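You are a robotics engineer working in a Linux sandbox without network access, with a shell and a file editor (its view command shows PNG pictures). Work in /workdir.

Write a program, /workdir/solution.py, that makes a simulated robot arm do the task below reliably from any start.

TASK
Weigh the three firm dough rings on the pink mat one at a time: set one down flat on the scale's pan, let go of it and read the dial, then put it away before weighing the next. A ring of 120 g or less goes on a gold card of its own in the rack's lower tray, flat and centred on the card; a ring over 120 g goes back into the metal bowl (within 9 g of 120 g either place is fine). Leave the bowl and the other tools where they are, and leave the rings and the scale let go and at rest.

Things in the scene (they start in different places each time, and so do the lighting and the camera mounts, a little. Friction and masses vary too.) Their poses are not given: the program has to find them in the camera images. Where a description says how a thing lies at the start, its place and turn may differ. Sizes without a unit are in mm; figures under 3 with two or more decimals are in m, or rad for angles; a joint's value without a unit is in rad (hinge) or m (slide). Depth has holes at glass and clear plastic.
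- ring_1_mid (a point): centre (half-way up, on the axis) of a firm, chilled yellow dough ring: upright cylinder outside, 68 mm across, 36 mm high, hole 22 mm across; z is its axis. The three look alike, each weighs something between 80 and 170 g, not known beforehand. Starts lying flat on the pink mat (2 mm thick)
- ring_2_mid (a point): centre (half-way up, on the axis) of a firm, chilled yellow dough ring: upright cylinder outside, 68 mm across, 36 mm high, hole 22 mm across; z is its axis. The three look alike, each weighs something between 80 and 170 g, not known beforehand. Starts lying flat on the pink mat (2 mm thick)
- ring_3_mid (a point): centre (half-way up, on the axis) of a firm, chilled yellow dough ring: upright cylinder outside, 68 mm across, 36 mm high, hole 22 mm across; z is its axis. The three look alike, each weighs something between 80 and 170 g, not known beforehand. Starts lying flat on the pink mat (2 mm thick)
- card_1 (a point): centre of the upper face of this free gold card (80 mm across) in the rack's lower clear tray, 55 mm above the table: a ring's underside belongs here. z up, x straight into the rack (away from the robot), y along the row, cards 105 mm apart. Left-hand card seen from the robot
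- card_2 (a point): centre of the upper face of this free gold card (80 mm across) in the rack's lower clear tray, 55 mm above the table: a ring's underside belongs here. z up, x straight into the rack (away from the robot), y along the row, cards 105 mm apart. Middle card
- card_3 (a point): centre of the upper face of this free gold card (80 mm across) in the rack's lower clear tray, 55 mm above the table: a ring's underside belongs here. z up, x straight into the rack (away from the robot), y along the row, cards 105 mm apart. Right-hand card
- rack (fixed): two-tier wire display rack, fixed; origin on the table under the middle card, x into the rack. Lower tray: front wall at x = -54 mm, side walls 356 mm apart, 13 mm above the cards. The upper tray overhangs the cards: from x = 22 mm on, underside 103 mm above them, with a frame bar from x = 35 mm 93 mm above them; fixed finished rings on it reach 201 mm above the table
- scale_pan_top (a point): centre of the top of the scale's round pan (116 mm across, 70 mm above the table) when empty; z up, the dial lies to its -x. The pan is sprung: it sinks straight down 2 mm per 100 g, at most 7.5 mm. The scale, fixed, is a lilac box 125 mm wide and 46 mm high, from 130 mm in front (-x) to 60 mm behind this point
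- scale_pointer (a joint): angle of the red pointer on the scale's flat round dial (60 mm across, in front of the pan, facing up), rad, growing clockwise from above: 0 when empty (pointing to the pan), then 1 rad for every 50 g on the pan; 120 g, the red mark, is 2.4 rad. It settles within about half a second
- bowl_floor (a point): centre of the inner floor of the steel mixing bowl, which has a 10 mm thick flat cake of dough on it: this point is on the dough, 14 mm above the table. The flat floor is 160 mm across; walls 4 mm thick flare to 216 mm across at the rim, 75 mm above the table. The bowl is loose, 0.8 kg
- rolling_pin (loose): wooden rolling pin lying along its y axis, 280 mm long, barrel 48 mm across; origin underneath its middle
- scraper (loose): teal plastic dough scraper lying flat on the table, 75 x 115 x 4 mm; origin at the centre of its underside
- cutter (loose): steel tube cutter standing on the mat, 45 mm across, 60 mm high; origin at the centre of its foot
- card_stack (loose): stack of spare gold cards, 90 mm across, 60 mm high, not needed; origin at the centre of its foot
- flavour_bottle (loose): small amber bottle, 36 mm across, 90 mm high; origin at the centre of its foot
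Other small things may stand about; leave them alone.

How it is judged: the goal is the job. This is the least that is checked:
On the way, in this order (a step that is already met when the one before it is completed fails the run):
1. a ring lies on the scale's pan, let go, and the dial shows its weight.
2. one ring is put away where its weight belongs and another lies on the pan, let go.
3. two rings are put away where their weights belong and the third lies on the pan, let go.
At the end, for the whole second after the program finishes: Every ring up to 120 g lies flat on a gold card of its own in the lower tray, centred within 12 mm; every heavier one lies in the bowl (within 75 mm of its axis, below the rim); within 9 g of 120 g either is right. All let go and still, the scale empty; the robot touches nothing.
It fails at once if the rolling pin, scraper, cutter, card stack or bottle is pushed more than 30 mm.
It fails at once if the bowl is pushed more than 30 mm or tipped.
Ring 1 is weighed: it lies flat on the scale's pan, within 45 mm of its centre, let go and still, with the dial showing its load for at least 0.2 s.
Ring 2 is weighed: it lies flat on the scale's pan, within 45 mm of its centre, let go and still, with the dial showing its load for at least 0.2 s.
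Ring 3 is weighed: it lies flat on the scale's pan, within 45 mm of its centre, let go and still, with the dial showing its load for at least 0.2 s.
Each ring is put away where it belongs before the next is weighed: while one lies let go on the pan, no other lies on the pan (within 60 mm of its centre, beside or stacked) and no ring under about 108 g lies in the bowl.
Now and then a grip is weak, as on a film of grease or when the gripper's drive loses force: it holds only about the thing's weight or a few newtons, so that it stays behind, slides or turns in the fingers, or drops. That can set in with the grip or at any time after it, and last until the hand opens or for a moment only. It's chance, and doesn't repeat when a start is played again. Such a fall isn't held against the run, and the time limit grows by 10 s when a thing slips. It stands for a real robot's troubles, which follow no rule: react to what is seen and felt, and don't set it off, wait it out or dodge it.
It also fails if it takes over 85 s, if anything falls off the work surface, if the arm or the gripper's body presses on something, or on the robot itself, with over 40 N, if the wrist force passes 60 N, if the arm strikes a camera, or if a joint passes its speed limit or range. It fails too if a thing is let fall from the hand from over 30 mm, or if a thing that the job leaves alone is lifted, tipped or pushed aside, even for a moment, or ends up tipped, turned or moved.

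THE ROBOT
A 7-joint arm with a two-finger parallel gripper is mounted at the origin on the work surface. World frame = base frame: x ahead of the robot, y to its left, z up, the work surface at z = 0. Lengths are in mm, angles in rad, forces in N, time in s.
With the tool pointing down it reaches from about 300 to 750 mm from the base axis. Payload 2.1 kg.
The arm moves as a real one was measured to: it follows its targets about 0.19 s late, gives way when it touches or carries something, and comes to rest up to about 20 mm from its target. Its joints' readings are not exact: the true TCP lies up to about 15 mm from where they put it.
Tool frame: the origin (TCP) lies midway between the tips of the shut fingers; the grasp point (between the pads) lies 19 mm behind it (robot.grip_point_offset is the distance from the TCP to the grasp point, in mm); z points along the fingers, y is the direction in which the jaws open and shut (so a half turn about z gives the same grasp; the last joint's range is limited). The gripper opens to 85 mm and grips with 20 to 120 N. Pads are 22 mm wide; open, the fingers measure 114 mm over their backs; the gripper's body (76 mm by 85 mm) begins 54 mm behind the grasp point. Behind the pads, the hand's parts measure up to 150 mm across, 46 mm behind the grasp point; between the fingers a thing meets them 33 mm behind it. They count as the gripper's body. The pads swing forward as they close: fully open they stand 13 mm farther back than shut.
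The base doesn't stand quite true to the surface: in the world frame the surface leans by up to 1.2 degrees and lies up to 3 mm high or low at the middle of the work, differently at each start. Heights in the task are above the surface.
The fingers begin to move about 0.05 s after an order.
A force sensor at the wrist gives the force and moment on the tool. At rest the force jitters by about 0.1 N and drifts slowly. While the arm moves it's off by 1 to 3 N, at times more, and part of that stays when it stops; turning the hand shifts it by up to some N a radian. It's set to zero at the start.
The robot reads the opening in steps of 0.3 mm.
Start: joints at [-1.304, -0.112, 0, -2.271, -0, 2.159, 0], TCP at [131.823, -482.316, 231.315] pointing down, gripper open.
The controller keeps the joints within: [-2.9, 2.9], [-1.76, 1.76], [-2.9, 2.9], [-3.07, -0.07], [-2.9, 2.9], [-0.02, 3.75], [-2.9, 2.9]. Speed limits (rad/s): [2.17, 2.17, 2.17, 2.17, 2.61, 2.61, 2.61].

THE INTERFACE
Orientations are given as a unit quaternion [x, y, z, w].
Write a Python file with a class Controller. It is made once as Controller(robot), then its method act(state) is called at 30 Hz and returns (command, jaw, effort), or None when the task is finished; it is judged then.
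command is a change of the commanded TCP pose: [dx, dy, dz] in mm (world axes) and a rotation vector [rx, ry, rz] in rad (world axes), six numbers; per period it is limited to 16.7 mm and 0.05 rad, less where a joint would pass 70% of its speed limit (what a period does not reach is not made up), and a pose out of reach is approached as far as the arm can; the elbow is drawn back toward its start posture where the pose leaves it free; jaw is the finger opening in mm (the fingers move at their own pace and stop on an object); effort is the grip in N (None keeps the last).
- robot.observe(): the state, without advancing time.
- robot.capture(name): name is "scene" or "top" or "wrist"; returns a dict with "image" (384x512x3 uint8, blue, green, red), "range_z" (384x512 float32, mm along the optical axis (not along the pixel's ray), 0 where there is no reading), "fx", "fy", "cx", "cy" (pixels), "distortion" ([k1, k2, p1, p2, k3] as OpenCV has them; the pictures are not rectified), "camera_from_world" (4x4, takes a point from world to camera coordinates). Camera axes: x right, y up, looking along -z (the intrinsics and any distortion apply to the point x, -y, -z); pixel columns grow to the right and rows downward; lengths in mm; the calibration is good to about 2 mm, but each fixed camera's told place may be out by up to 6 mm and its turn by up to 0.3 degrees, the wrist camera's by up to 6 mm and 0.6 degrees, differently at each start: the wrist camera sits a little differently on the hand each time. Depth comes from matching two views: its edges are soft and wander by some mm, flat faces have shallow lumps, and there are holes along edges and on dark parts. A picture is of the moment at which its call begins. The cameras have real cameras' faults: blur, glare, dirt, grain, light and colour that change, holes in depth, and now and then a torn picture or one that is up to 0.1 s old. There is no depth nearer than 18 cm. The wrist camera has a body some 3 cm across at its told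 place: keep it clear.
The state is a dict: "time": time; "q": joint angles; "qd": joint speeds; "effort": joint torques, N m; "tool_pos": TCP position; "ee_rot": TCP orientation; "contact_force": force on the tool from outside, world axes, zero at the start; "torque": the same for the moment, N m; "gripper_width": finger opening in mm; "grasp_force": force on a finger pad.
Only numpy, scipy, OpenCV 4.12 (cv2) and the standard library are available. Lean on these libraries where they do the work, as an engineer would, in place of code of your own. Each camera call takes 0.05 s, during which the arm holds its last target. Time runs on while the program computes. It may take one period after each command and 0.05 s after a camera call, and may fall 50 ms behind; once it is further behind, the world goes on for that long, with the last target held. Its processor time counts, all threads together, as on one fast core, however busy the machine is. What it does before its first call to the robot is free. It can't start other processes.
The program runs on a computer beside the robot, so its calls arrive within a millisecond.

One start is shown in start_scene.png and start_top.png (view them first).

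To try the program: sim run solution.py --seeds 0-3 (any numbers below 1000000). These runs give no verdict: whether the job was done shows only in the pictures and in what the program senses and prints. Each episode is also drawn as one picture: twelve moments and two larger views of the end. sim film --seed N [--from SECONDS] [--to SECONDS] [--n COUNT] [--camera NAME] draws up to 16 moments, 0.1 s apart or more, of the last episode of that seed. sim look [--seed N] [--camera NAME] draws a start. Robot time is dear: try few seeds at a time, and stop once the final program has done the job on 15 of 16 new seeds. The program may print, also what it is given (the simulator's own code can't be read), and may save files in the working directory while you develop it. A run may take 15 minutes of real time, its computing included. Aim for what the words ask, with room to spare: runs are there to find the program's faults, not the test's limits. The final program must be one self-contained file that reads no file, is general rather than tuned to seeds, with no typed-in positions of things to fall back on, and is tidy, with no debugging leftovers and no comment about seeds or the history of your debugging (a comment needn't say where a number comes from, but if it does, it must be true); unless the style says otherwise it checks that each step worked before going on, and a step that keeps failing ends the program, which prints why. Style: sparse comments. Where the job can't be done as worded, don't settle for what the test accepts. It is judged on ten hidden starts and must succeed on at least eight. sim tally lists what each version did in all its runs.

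View /workdir/start_scene.png

View /workdir/start_top.png

```bash
cd /workdir; ls -la; sim --help; nproc; python3 -c "import sys,numpy,scipy;print(sys.version,numpy.__version__,scipy.__version__)"
```

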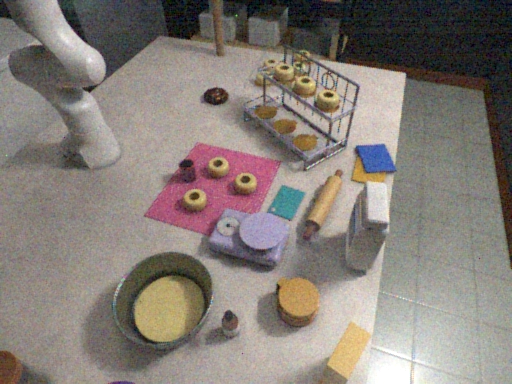

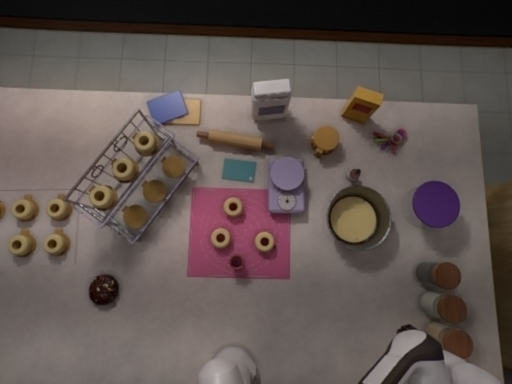

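```text
total 568
drwxr-xr-x  3 agent agent   4096 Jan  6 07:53 .
drwxr-xr-x 23 root  root    4096 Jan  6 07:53 ..
drwxr-xr-x  2 agent agent   4096 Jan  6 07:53 pics
-rw-r--r--  1 agent agent 350330 Jan  1  1970 start_scene.png
-rw-r--r--  1 agent agent 213150 Jan  1  1970 start_top.png
usage: sim [-h] {run,look,film,tally} ...

positional arguments:
  {run,look,film,tally}

options:
  -h, --help            show this help message and exit
4
3.13.15 (main, Aug  5 2026, 12:25:43) [GCC 15.3.0] 2.3.5 1.16.1
```

```bash
cd /workdir; sim run --help; sim look --help; sim film --help; sim tally; ls pics; for s in 1 2 3; do sim look --seed $s --camera top; done; sim look --seed 1 --camera wrist; ls pics
```

```text
usage: sim run [-h] [--seeds SEEDS] [--film] program

positional arguments:
  program

options:
  -h, --help     show this help message and exit
  --seeds SEEDS
  --film
usage: sim look [-h] [--seed SEED] [--camera CAMERA]

options:
  -h, --help       show this help message and exit
  --seed SEED
  --camera CAMERA
usage: sim film [-h] [--seed SEED] [--from START] [--to STOP] [--n N]
                [--camera CAMERA]

options:
  -h, --help       show this help message and exit
  --seed SEED
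  --from START
  --to STOP
  --n N
  --camera CAMERA
no runs yet
picture: /workdir/pics/look_1.png
picture: /workdir/pics/look_2.png
picture: /workdir/pics/look_3.png
picture: /workdir/pics/look_4.png
look_1.png
look_2.png
look_3.png
look_4.png
```

```bash
cd /workdir; python3 -c "
import cv2,numpy as np
a=[cv2.imread(f'pics/look_{i}.png') for i in (1,2,3,4)]
print([x.shape for x in a])
cv2.imwrite('m.png',cv2.resize(np.vstack([np.hstack(a[:2]),np.hstack(a[2:])]),None,fx=1.6,fy=1.6,interpolation=cv2.INTER_CUBIC))"
```

View /workdir/m.png

```text
[(384, 512, 3), (384, 512, 3), (384, 512, 3), (384, 512, 3)]
```

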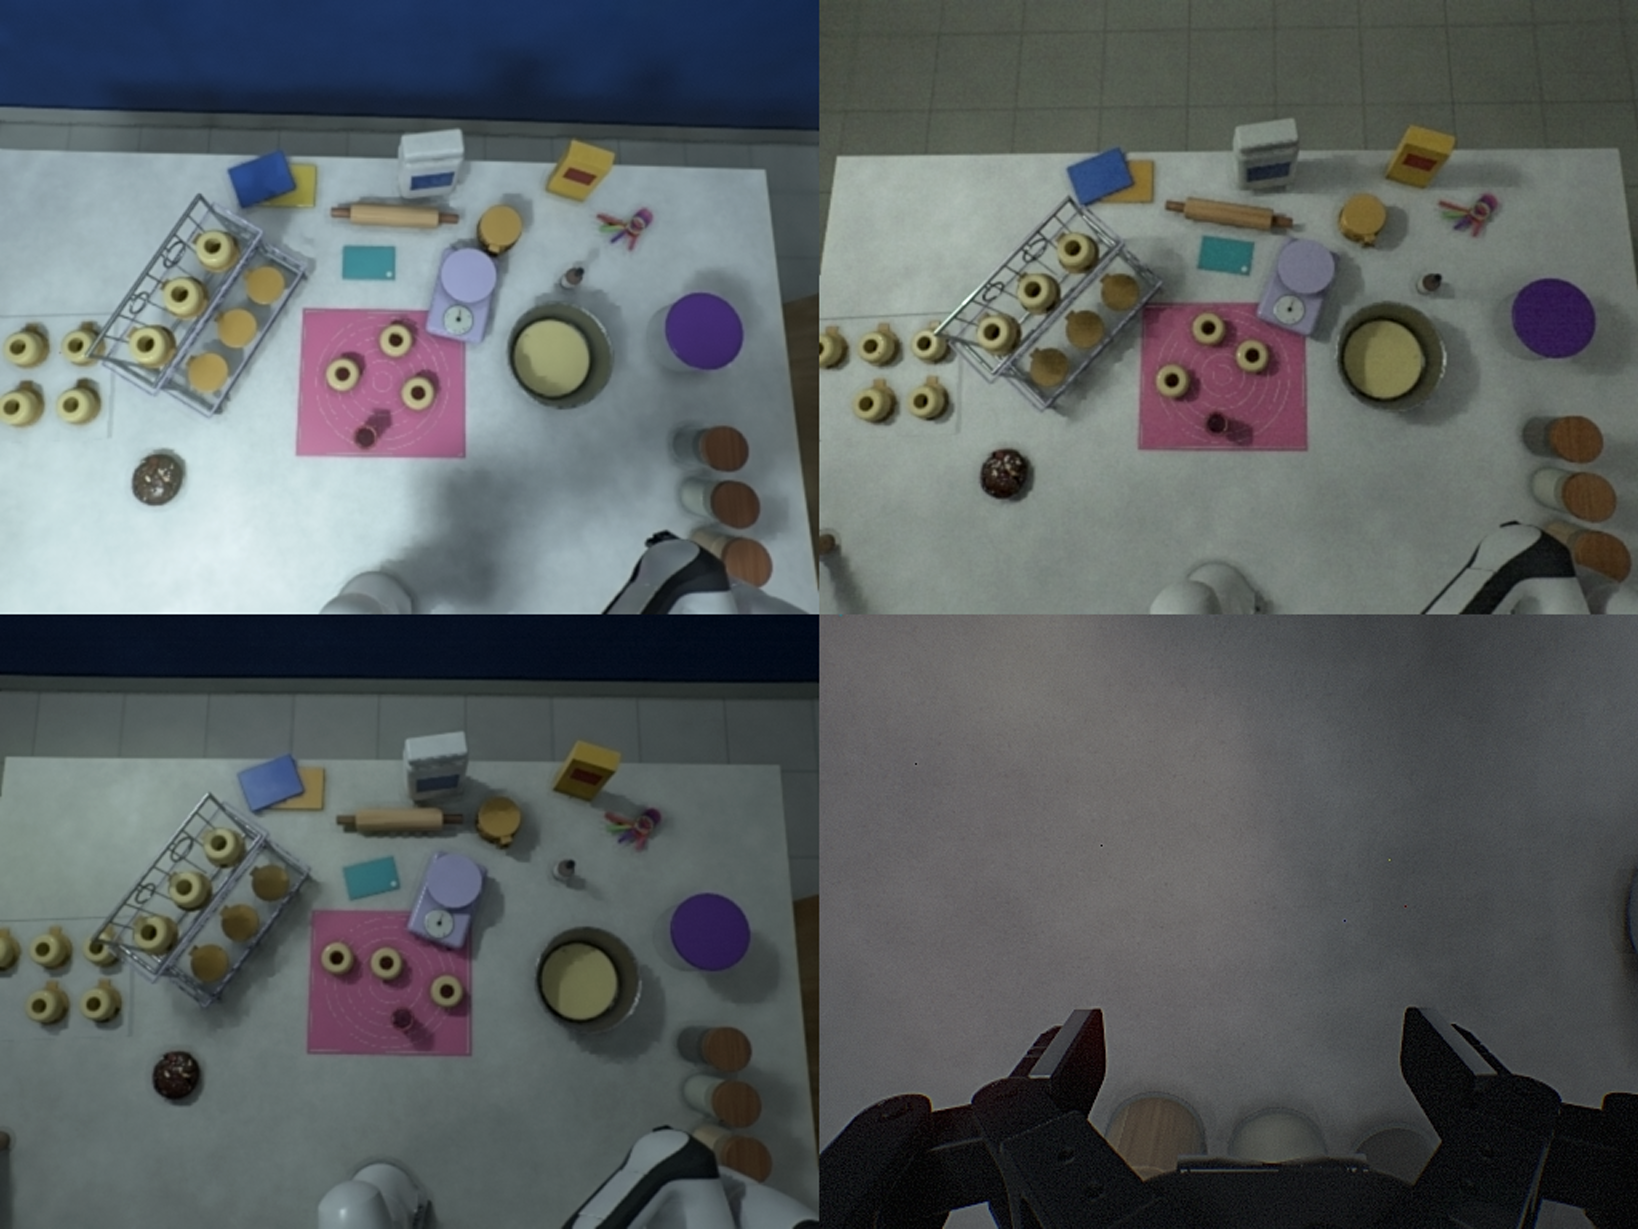

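```bash
mkdir -p /workdir/d; cd /workdir; cat > probe.py <<'E'
import numpy as np, pickle, os, time
from scipy.spatial.transform import Rotation as R
class Controller:
    def __init__(s, robot):
        s.r=robot; s.g=s.run(); s.log=[]; s.caps=[]; s.jaw=85
        print([a for a in dir(robot) if not a.startswith('_')], robot.grip_point_offset)
    def act(s, st):
        s.st=st
        try: return next(s.g)
        except StopIteration:
            pickle.dump((s.log,s.caps),open('d/probe_%d.pkl'%len(os.listdir('d')),'wb')); return None
    def cap(s,n,tag):
        c=s.r.capture(n); c['st']=s.r.observe(); c['tag']=tag; c['name']=n; s.caps.append(c)
    def step(s,p,r):
        d=np.r_[p-s.p,(r*s.rot.inv()).as_rotvec()]; s.p=p; s.rot=r
        s.log.append((s.st,p,r.as_quat()))
        yield d,s.jaw,None
    def move(s,p,r,T,w=1.0):
        p0,r0=s.p,s.rot; p=np.array(p,float); rv=(r*r0.inv()).as_rotvec(); n=int(T*30)
        for i in range(1,n+1):
            u=i/n; u=u*u*(3-2*u)
            yield from s.step(p0+u*(p-p0),R.from_rotvec(u*rv)*r0)
        for i in range(int(w*30)): yield from s.step(p,r)
        print(round(s.st['time'],2),np.round(s.st['tool_pos']-p,1),np.round((R.from_quat(s.st['ee_rot'])*r.inv()).as_rotvec(),3),np.round(s.st['q'],2),np.round(s.st['contact_force'],1))
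    def run(s):
        print(s.st)
        s.p=np.array(s.st['tool_pos']); s.rot=R.from_quat(s.st['ee_rot']); r0=s.rot
        print(r0.as_matrix().round(3))
        for k in range(2):
            for n in ('top','scene','wrist'): s.cap(n,'start')
        c=s.caps[-1]; W=np.linalg.inv(c['camera_from_world'])
        print('cam in tool',r0.inv().apply(W[:3,3]-s.p),(r0.as_matrix().T@W[:3,:3]).round(3))
        for c in s.caps[:3]: print(c['name'],c['fx'],c['fy'],c['cx'],c['cy'],c['distortion'],np.linalg.inv(c['camera_from_world'])[:3,3])
        def Z(a): return R.from_euler('z',a)*r0
        yield from s.move([380,-280,300],Z(0.7),1.5)
        for n in ('top','wrist'): s.cap(n,'bowl')
        yield from s.move([420,0,280],Z(1.304),1.5)
        for n in ('top','scene','wrist'): s.cap(n,'mat')
        yield from s.move([480,-100,200],Z(1.304),1.0)
        s.cap('wrist','scale')
        for j in (68,40,0,85):
            s.jaw=j
            yield from s.move(s.p,s.rot,.1,.7)
            s.cap('wrist','jaw%d'%j)
        yield from s.move([420,170,280],Z(1.304+.85),1.5)
        for n in ('top','scene','wrist'): s.cap(n,'rack')
E
sim run probe.py --seeds 1; ls d pics
```

```text
seed 1: ran (15.0 s, 0.05 s of it while the program computed)
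  peaks (forces smoothed over 0.04 s; joint_speed as a share of its limit): {'wrist_N': 1.28, 'joint_speed': 0.21}
  printed:
    ['IKError', 'capture', 'grip_point_offset', 'observe'] 18.700000000000003
    {'time': 0.0, 'q': array([-1.30399942e+00, -1.03905387e-01,  8.57273750e-07, -2.27294149e+00,
            1.27345029e-06,  2.15898374e+00, -1.94186882e-06]), 'qd': array([-0.00141457,  0.00019723,  0.00154078,  0.00161932,  0.00083767,
            0.00117769,  0.00075849]), 'effort': array([  0.43479245, -27.5581913 ,   0.38049973,  23.37545009,
             0.58368465,   2.73301486,  -0.05348006]), 'tool_pos': array([ 131.35550002, -480.60264713,  226.48963871]), 'ee_rot': array([ 0.7948626 , -0.60676864, -0.00399486, -0.00305014]), 'contact_force': array([0., 0., 0.]), 'torque': array([ 0.00362848, -0.00830181,  0.00245617]), 'grasp_force': 0.0, 'gripper_width': 85.264}
    [[ 0.264 -0.965 -0.003]
     [-0.965 -0.264  0.01 ]
     [-0.01  -0.    -1.   ]]
    cam in tool [ -66.84160186   11.38004654 -141.63252163] [[-0.001 -0.965 -0.262]
     [-1.     0.001  0.   ]
     [-0.     0.262 -0.965]]
    top 350.6773333333333 350.6773333333333 255.5 191.5 [-0.05  0.06  0.    0.    0.  ] [ 388.57563123  -28.03596836 1191.21341374]
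    scene 347.024 346.624 255.06 190.60399999999998 [-0.05472  0.0615   0.0004   0.00075 -0.02051] [ 822.74725011 -635.34778816  804.31628946]
    wrist 311.04 310.752 256.26 193.084 [-0.05332  0.06138 -0.0001   0.00027 -0.02009] [ 103.13173743 -420.50292058  368.78691775]
    2.8 [-1.9 -0.4 -3.7] [-0.011 -0.008 -0.008] [-0.84 -0.27  0.19 -2.26  0.05  2.   -0.07] [0.3 0.7 0.1]
    5.4 [-2.9 -0.5  1.2] [0.012 0.013 0.004] [-0.26 -0.41  0.23 -2.42  0.11  1.99 -0.1 ] [ 0.4  1.1 -0.1]
    7.55 [-5.9  2.4 -2.3] [ 0.012  0.006 -0.015] [-0.26 -0.1   0.05 -2.35  0.02  2.23 -0.2 ] [ 0.3  1.2 -0. ]
    8.4 [-6.   1.5 -2.3] [ 0.012  0.006 -0.016] [-0.26 -0.1   0.05 -2.35  0.02  2.23 -0.2 ] [0.5 1.2 0.1]
    9.25 [-6.   1.5 -2.3] [ 0.012  0.006 -0.015] [-0.25 -0.1   0.04 -2.35  0.02  2.23 -0.2 ] [0.5 1.3 0. ]
    10.1 [-6.   1.5 -2.3] [ 0.012  0.006 -0.015] [-0.24 -0.1   0.03 -2.35  0.02  2.23 -0.2 ] [0.3 1.3 0. ]
    10.95 [-6.   1.5 -2.3] [ 0.012  0.006 -0.014] [-0.24 -0.1   0.03 -2.35  0.01  2.23 -0.2 ] [0.5 1.3 0.1]
    13.5 [ 1.3 -3.  -5. ] [ 0.003 -0.008 -0.009] [ 0.21 -0.3   0.16 -2.35  0.05  2.05 -0.5 ] [-0.3  1.8  0.1]
seed 1 drawn, picture: /workdir/pics/film_1_1.png
1 run
d:
probe_0.pkl

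pics:
film_1_1.png
look_1.png
look_2.png
look_3.png
look_4.png
```

```bash
cd /workdir; cat > v.py <<'E'
import pickle,cv2,numpy as np,sys
log,caps=pickle.load(open('d/probe_0.pkl','rb'))
def dep(c):
    z=c['range_z']; v=z[z>0]; lo,hi=np.percentile(v,[2,90]); im=cv2.applyColorMap(np.clip((z-lo)/(hi-lo)*255,0,255).astype(np.uint8),cv2.COLORMAP_TURBO); im[z==0]=0; return im
w=[c for c in caps if c['name']=='wrist'][2:]
print([c['tag'] for c in w])
sel=[w[0],w[1],w[2],w[-1]]
cv2.imwrite('m.png',np.vstack([np.hstack([c['image'] for c in sel]),np.hstack([dep(c) for c in sel]),np.hstack([c['image'] for c in w[3:7]])]))
cv2.imwrite('m2.png',np.vstack([np.hstack([cv2.resize(x,None,fx=1.8,fy=1.8) for x in (c['image'],dep(c))]) for c in caps[:2]]))
E
python3 v.py
```

View /workdir/m.png

View /workdir/m2.png

View /workdir/pics/film_1_1.png

```text
['bowl', 'mat', 'scale', 'jaw68', 'jaw40', 'jaw0', 'jaw85', 'rack']
```

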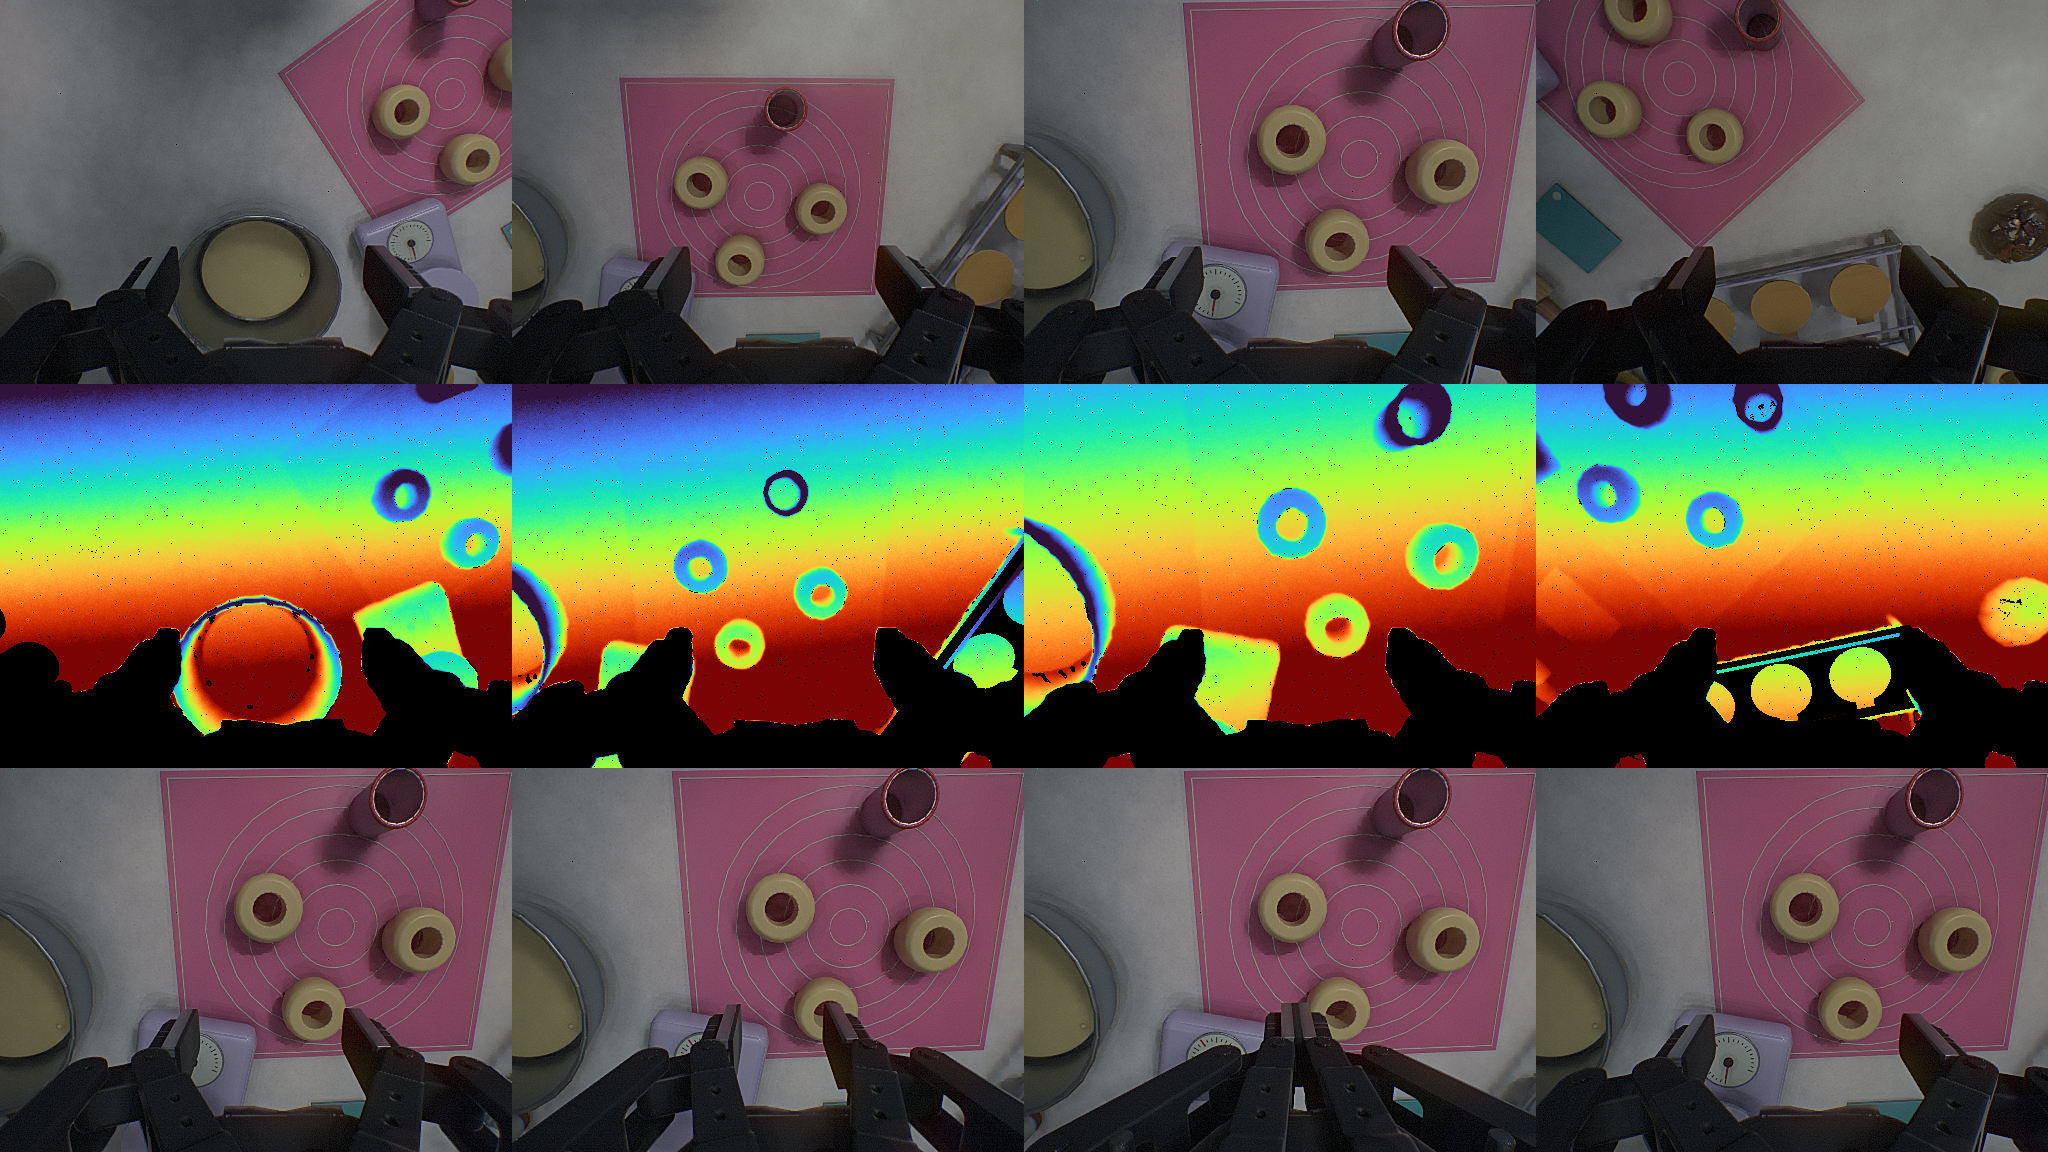

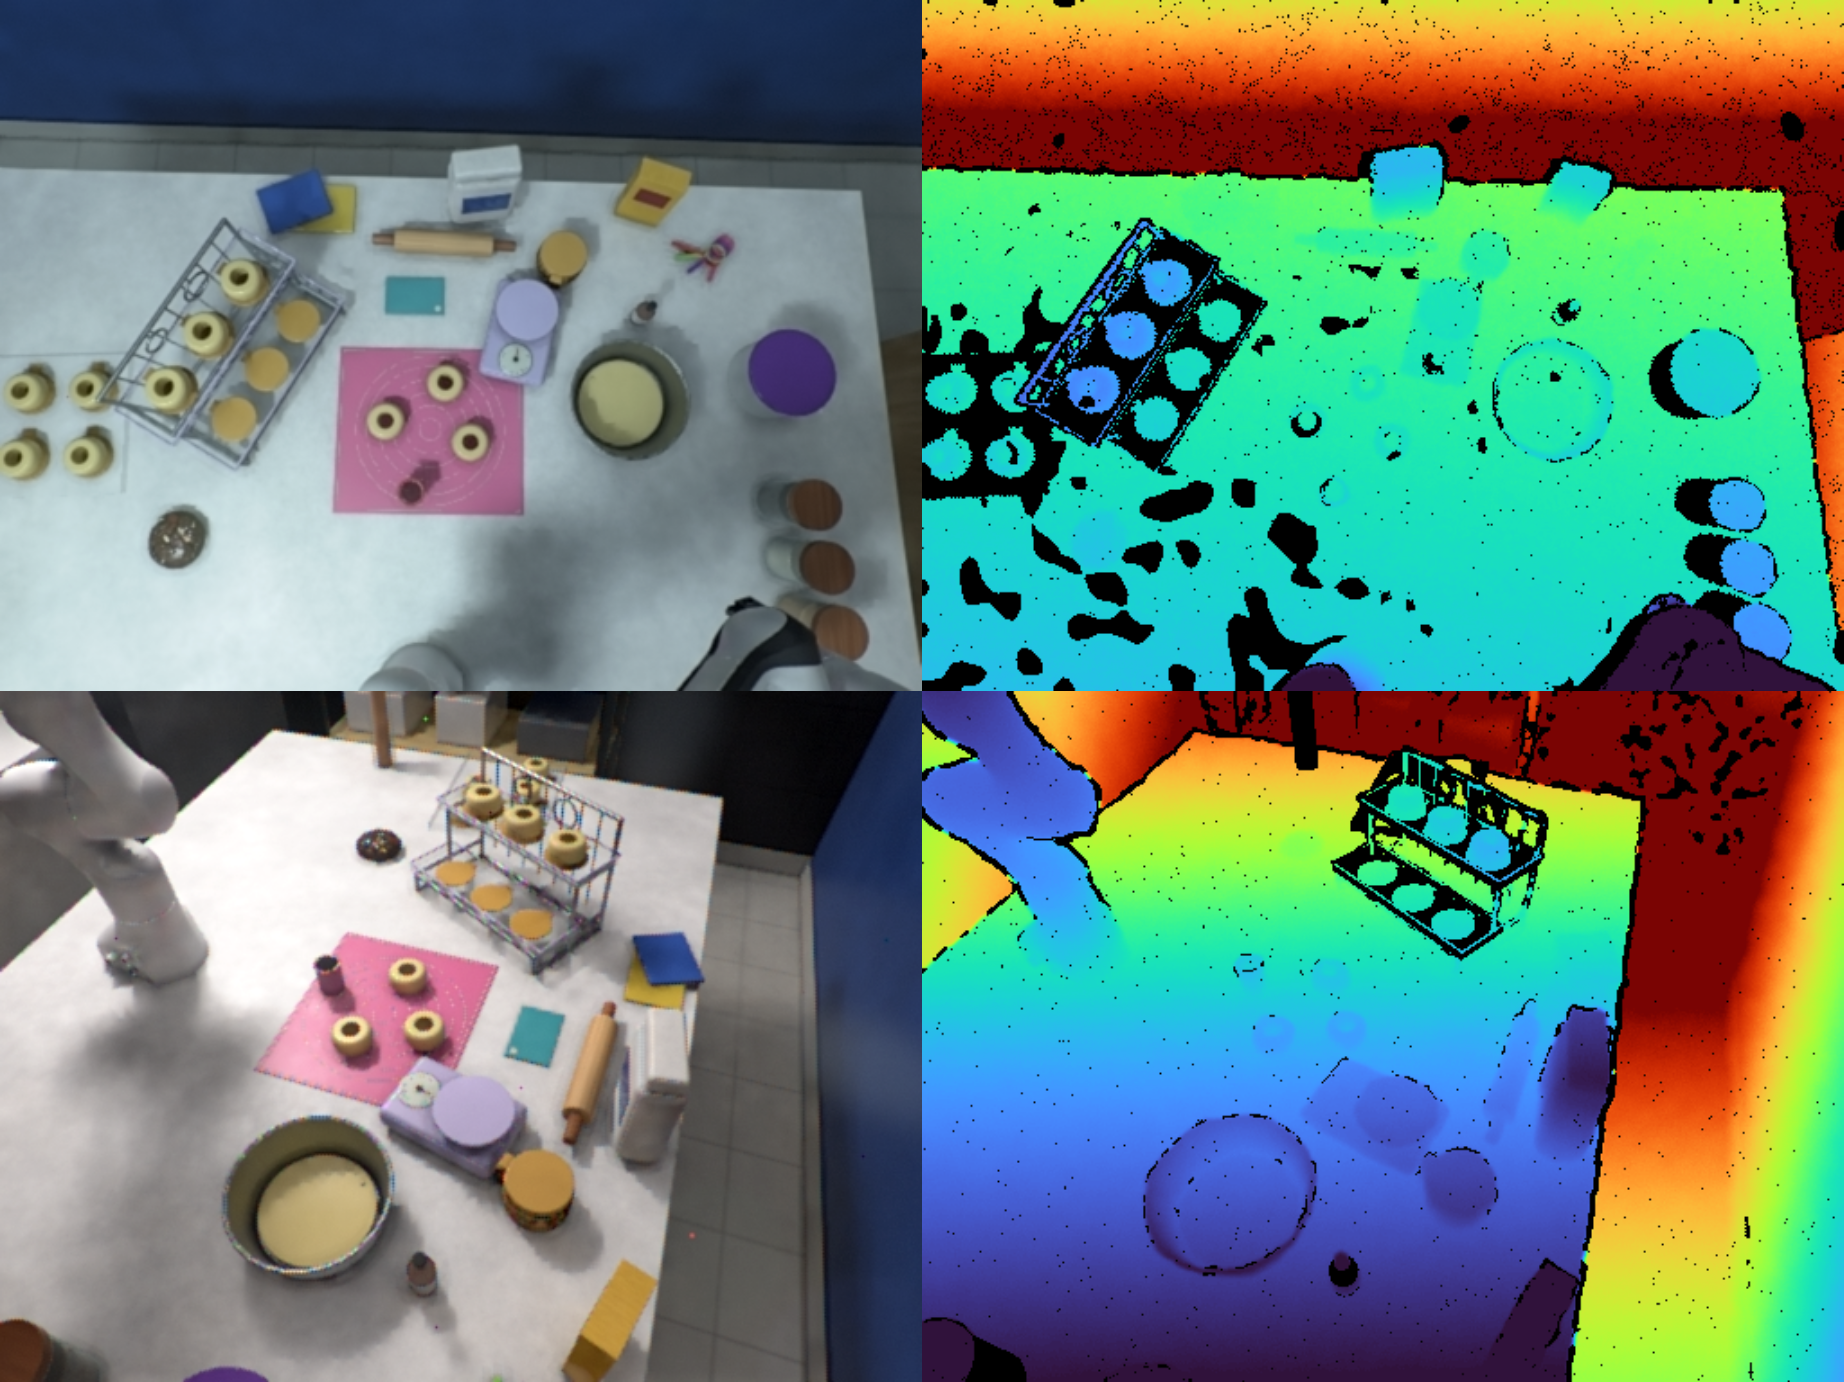

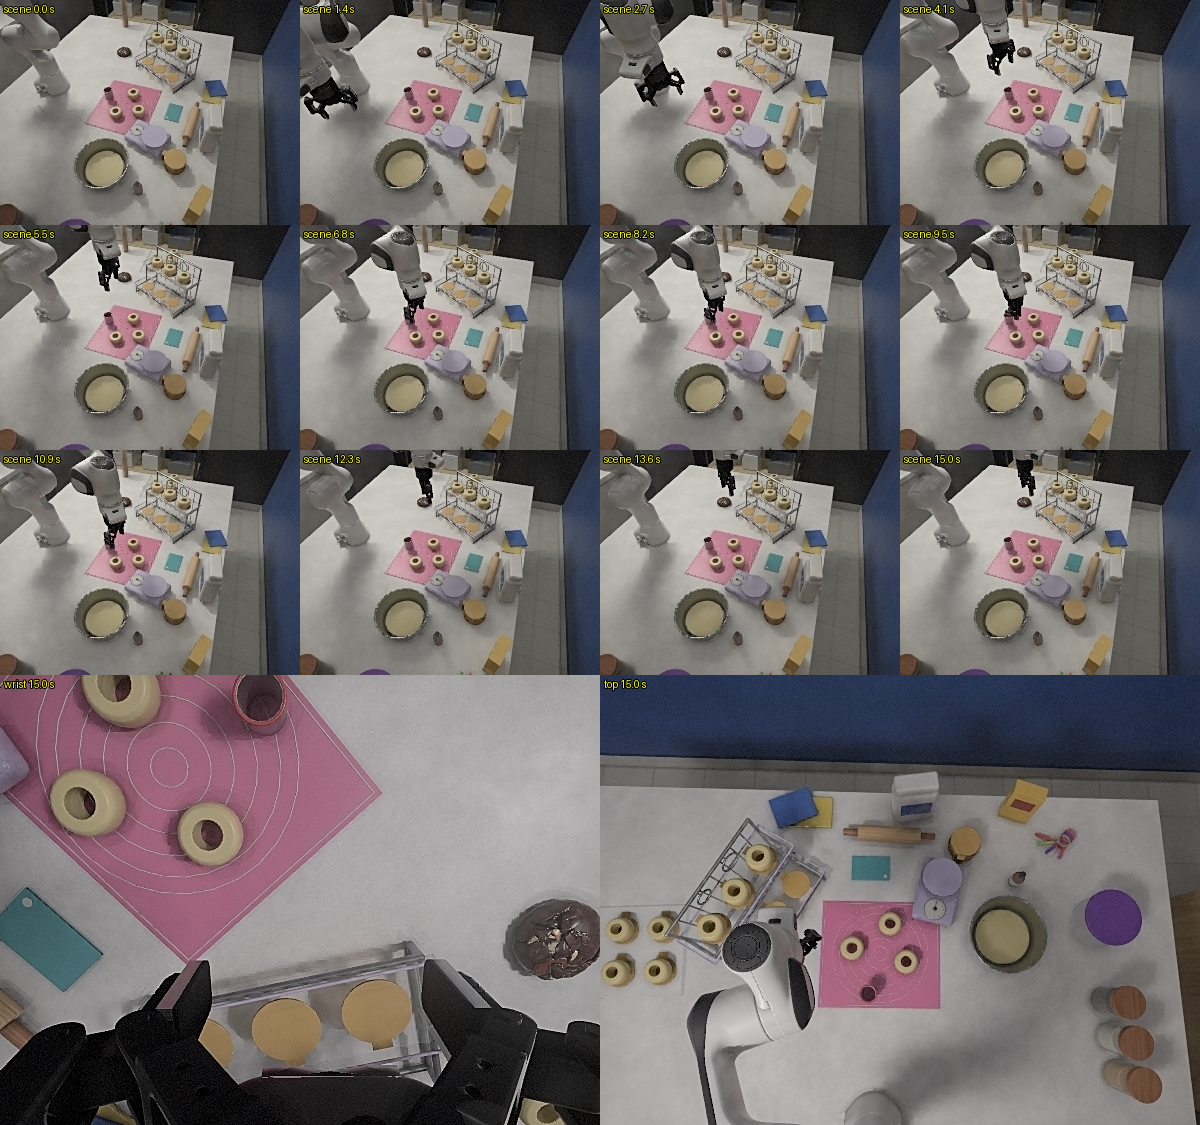

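```bash
cd /workdir; cat > probe2.py <<'E'
import pickle, os
class Controller:
    def __init__(s, robot): s.r=robot
    def act(s, st):
        caps={}
        for n in ('top','scene','wrist'):
            caps[n]=s.r.capture(n); caps[n]['st']=s.r.observe()
        pickle.dump(caps,open('d/start_%d_%d.pkl'%(os.getpid(),int(caps['top']['image'].sum())),'wb'))
E
sim run probe2.py --seeds 0-13 | tail -3; ls d
cat > v.py <<'E'
import pickle,cv2,numpy as np,glob
S=[pickle.load(open(f,'rb')) for f in sorted(glob.glob('d/start*'))]
S2=S+S[:2]
cv2.imwrite('m.png',np.vstack([np.hstack([s['top']['image'] for s in S2[i:i+4]]) for i in range(0,16,4)]))
cv2.imwrite('m2.png',np.vstack([np.hstack([s['wrist']['image'][192:] for s in S2[i:i+4]]) for i in range(0,16,4)]))
log,caps=pickle.load(open('d/probe_0.pkl','rb'))
for st,p,q in log[70:200:3]: print(round(st['time'],2),p.round(1),(st['tool_pos']-p).round(1),st['contact_force'].round(1))
E
python3 v.py
```

View /workdir/m.png

View /workdir/m2.png

```text
seed 13: ran (1.45 s)
  peaks (forces smoothed over 0.04 s; joint_speed as a share of its limit): {'wrist_N': 0.04, 'joint_speed': 0.0}
14 run
probe_0.pkl
start_2770_73218737.pkl
start_2771_66903600.pkl
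start_2772_61220580.pkl
start_2773_48329650.pkl
start_2828_62324363.pkl
start_3241_65929920.pkl
start_3243_63419176.pkl
start_3269_67115361.pkl
start_3463_45886631.pkl
start_3861_82225613.pkl
start_3865_72246489.pkl
start_3868_108615553.pkl
start_4096_74456890.pkl
start_4504_52967644.pkl
2.63 [ 380. -280.  300.] [-2.3 -0.9 -3.8] [0.4 0.7 0. ]
2.73 [ 380. -280.  300.] [-2.  -0.6 -3.7] [0.2 0.7 0.1]
2.93 [ 380.2 -278.4  299.9] [-1.9 -1.8 -3.6] [0.2 0.6 0.1]
3.03 [ 381.4 -270.4  299.3] [-2.9 -9.6 -3. ] [ 0.3  0.6 -0.1]
3.13 [ 383.3 -256.6  298.3] [ -4.1 -21.9  -2. ] [-0.5  0.   0.3]
3.23 [ 386. -238.  297.] [ -4.1 -35.5  -0.9] [ 0.4  0.2 -0.9]
3.33 [ 389.2 -215.6  295.4] [ -2.5 -48.2  -0.2] [-0.4 -0.3 -0.8]
3.43 [ 392.8 -190.3  293.6] [ -1.  -58.5  -0.4] [ 1.  -0.6  0.8]
3.53 [ 396.7 -163.2  291.7] [  0.1 -65.1  -0.5] [-2.8 -0.2 -0.6]
3.63 [ 400.7 -135.3  289.7] [  1.1 -67.5  -0.1] [ 1.2  0.2 -2.1]
3.73 [ 404.6 -107.6  287.7] [  1.6 -66.8   0.7] [ 1.2  1.3 -0.8]
3.83 [408.4 -81.  285.8] [  1.4 -63.9   1.4] [ 0.4  1.2 -0.7]
3.93 [411.9 -56.6 284. ] [  0.7 -59.2   1.8] [-1.8  1.3 -3.4]
4.03 [415.  -35.3 282.5] [ -0.3 -52.8   1.9] [ 0.3  3.  -1. ]
4.13 [417.4 -18.2 281.3] [ -1.3 -44.8   1.7] [0.8 2.3 0.3]
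4.23 [419.1  -6.2 280.4] [ -1.8 -35.    1.2] [ 1.   1.2 -0.9]
4.33 [ 4.199e+02 -4.000e-01  2.800e+02] [ -1.9 -23.6   0.6] [0.3 1.4 0.9]
4.43 [420.   0. 280.] [ -1.7 -11.8   0.2] [0.5 1.6 0.5]
4.53 [420.   0. 280.] [-1.7 -4.8  0.1] [0.9 2.  0.2]
4.63 [420.   0. 280.] [-1.8 -2.2  0.1] [ 1.   1.7 -0.1]
4.73 [420.   0. 280.] [-1.9 -2.   0.2] [0.5 1.2 0.2]
4.83 [420.   0. 280.] [-2.1 -2.2  0.5] [0.4 1.2 0. ]
4.93 [420.   0. 280.] [-2.2 -2.1  0.7] [0.3 1.  0. ]
5.03 [420.   0. 280.] [-2.3 -1.5  0.8] [0.3 1.  0.1]
5.13 [420.   0. 280.] [-2.5 -0.7  0.9] [0.6 1.3 0.2]
5.23 [420.   0. 280.] [-2.6 -0.4  1. ] [0.5 1.5 0. ]
5.33 [420.   0. 280.] [-2.8 -0.4  1.2] [ 0.2  1.3 -0. ]
5.58 [420.8  -1.3 279. ] [-3.9  0.7  2.4] [0.4 1.3 0.1]
5.68 [424.4  -7.4 274.1] [-7.6  6.7  7.3] [ 0.3  1.4 -0.1]
5.78 [430.5 -17.5 266. ] [-12.9  15.3  14.8] [0.3 2.1 0.1]
5.88 [438.3 -30.5 255.6] [-18.1  23.2  22.4] [-0.2  2.   0.2]
5.98 [447. -45. 244.] [-22.2  28.8  28. ] [-1.6  0.9  0.2]
6.08 [456.  -59.9 232. ] [-24.9  32.2  30.5] [1.4 0.9 1. ]
6.18 [464.4 -74.1 220.7] [-26.6  33.3  29.1] [0.4 1.7 0.8]
6.28 [471.7 -86.2 211. ] [-27.1  31.7  24.9] [ 0.6  1.1 -0. ]
6.38 [477.1 -95.1 203.9] [-25.3  27.1  19.3] [-0.4  1.5 -0.9]
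6.48 [479.8 -99.7 200.3] [-20.8  19.4  12.2] [ 0.4  0.5 -1.2]
6.58 [ 480. -100.  200.] [-15.   10.2   4. ] [0.1 0.8 0.1]
6.68 [ 480. -100.  200.] [-10.7   4.8  -1.5] [-0.1 -0.2 -0.5]
6.78 [ 480. -100.  200.] [-8.3  3.3 -3.7] [ 0.   1.1 -0.6]
6.88 [ 480. -100.  200.] [-7.   3.  -3.5] [ 0.7  1.5 -0.2]
6.98 [ 480. -100.  200.] [-6.2  2.8 -2.8] [ 0.4  1.2 -0.1]
7.08 [ 480. -100.  200.] [-5.9  2.7 -2.4] [0.5 1.2 0.2]
7.18 [ 480. -100.  200.] [-5.8  2.6 -2.4] [ 0.3  1.3 -0.1]
```

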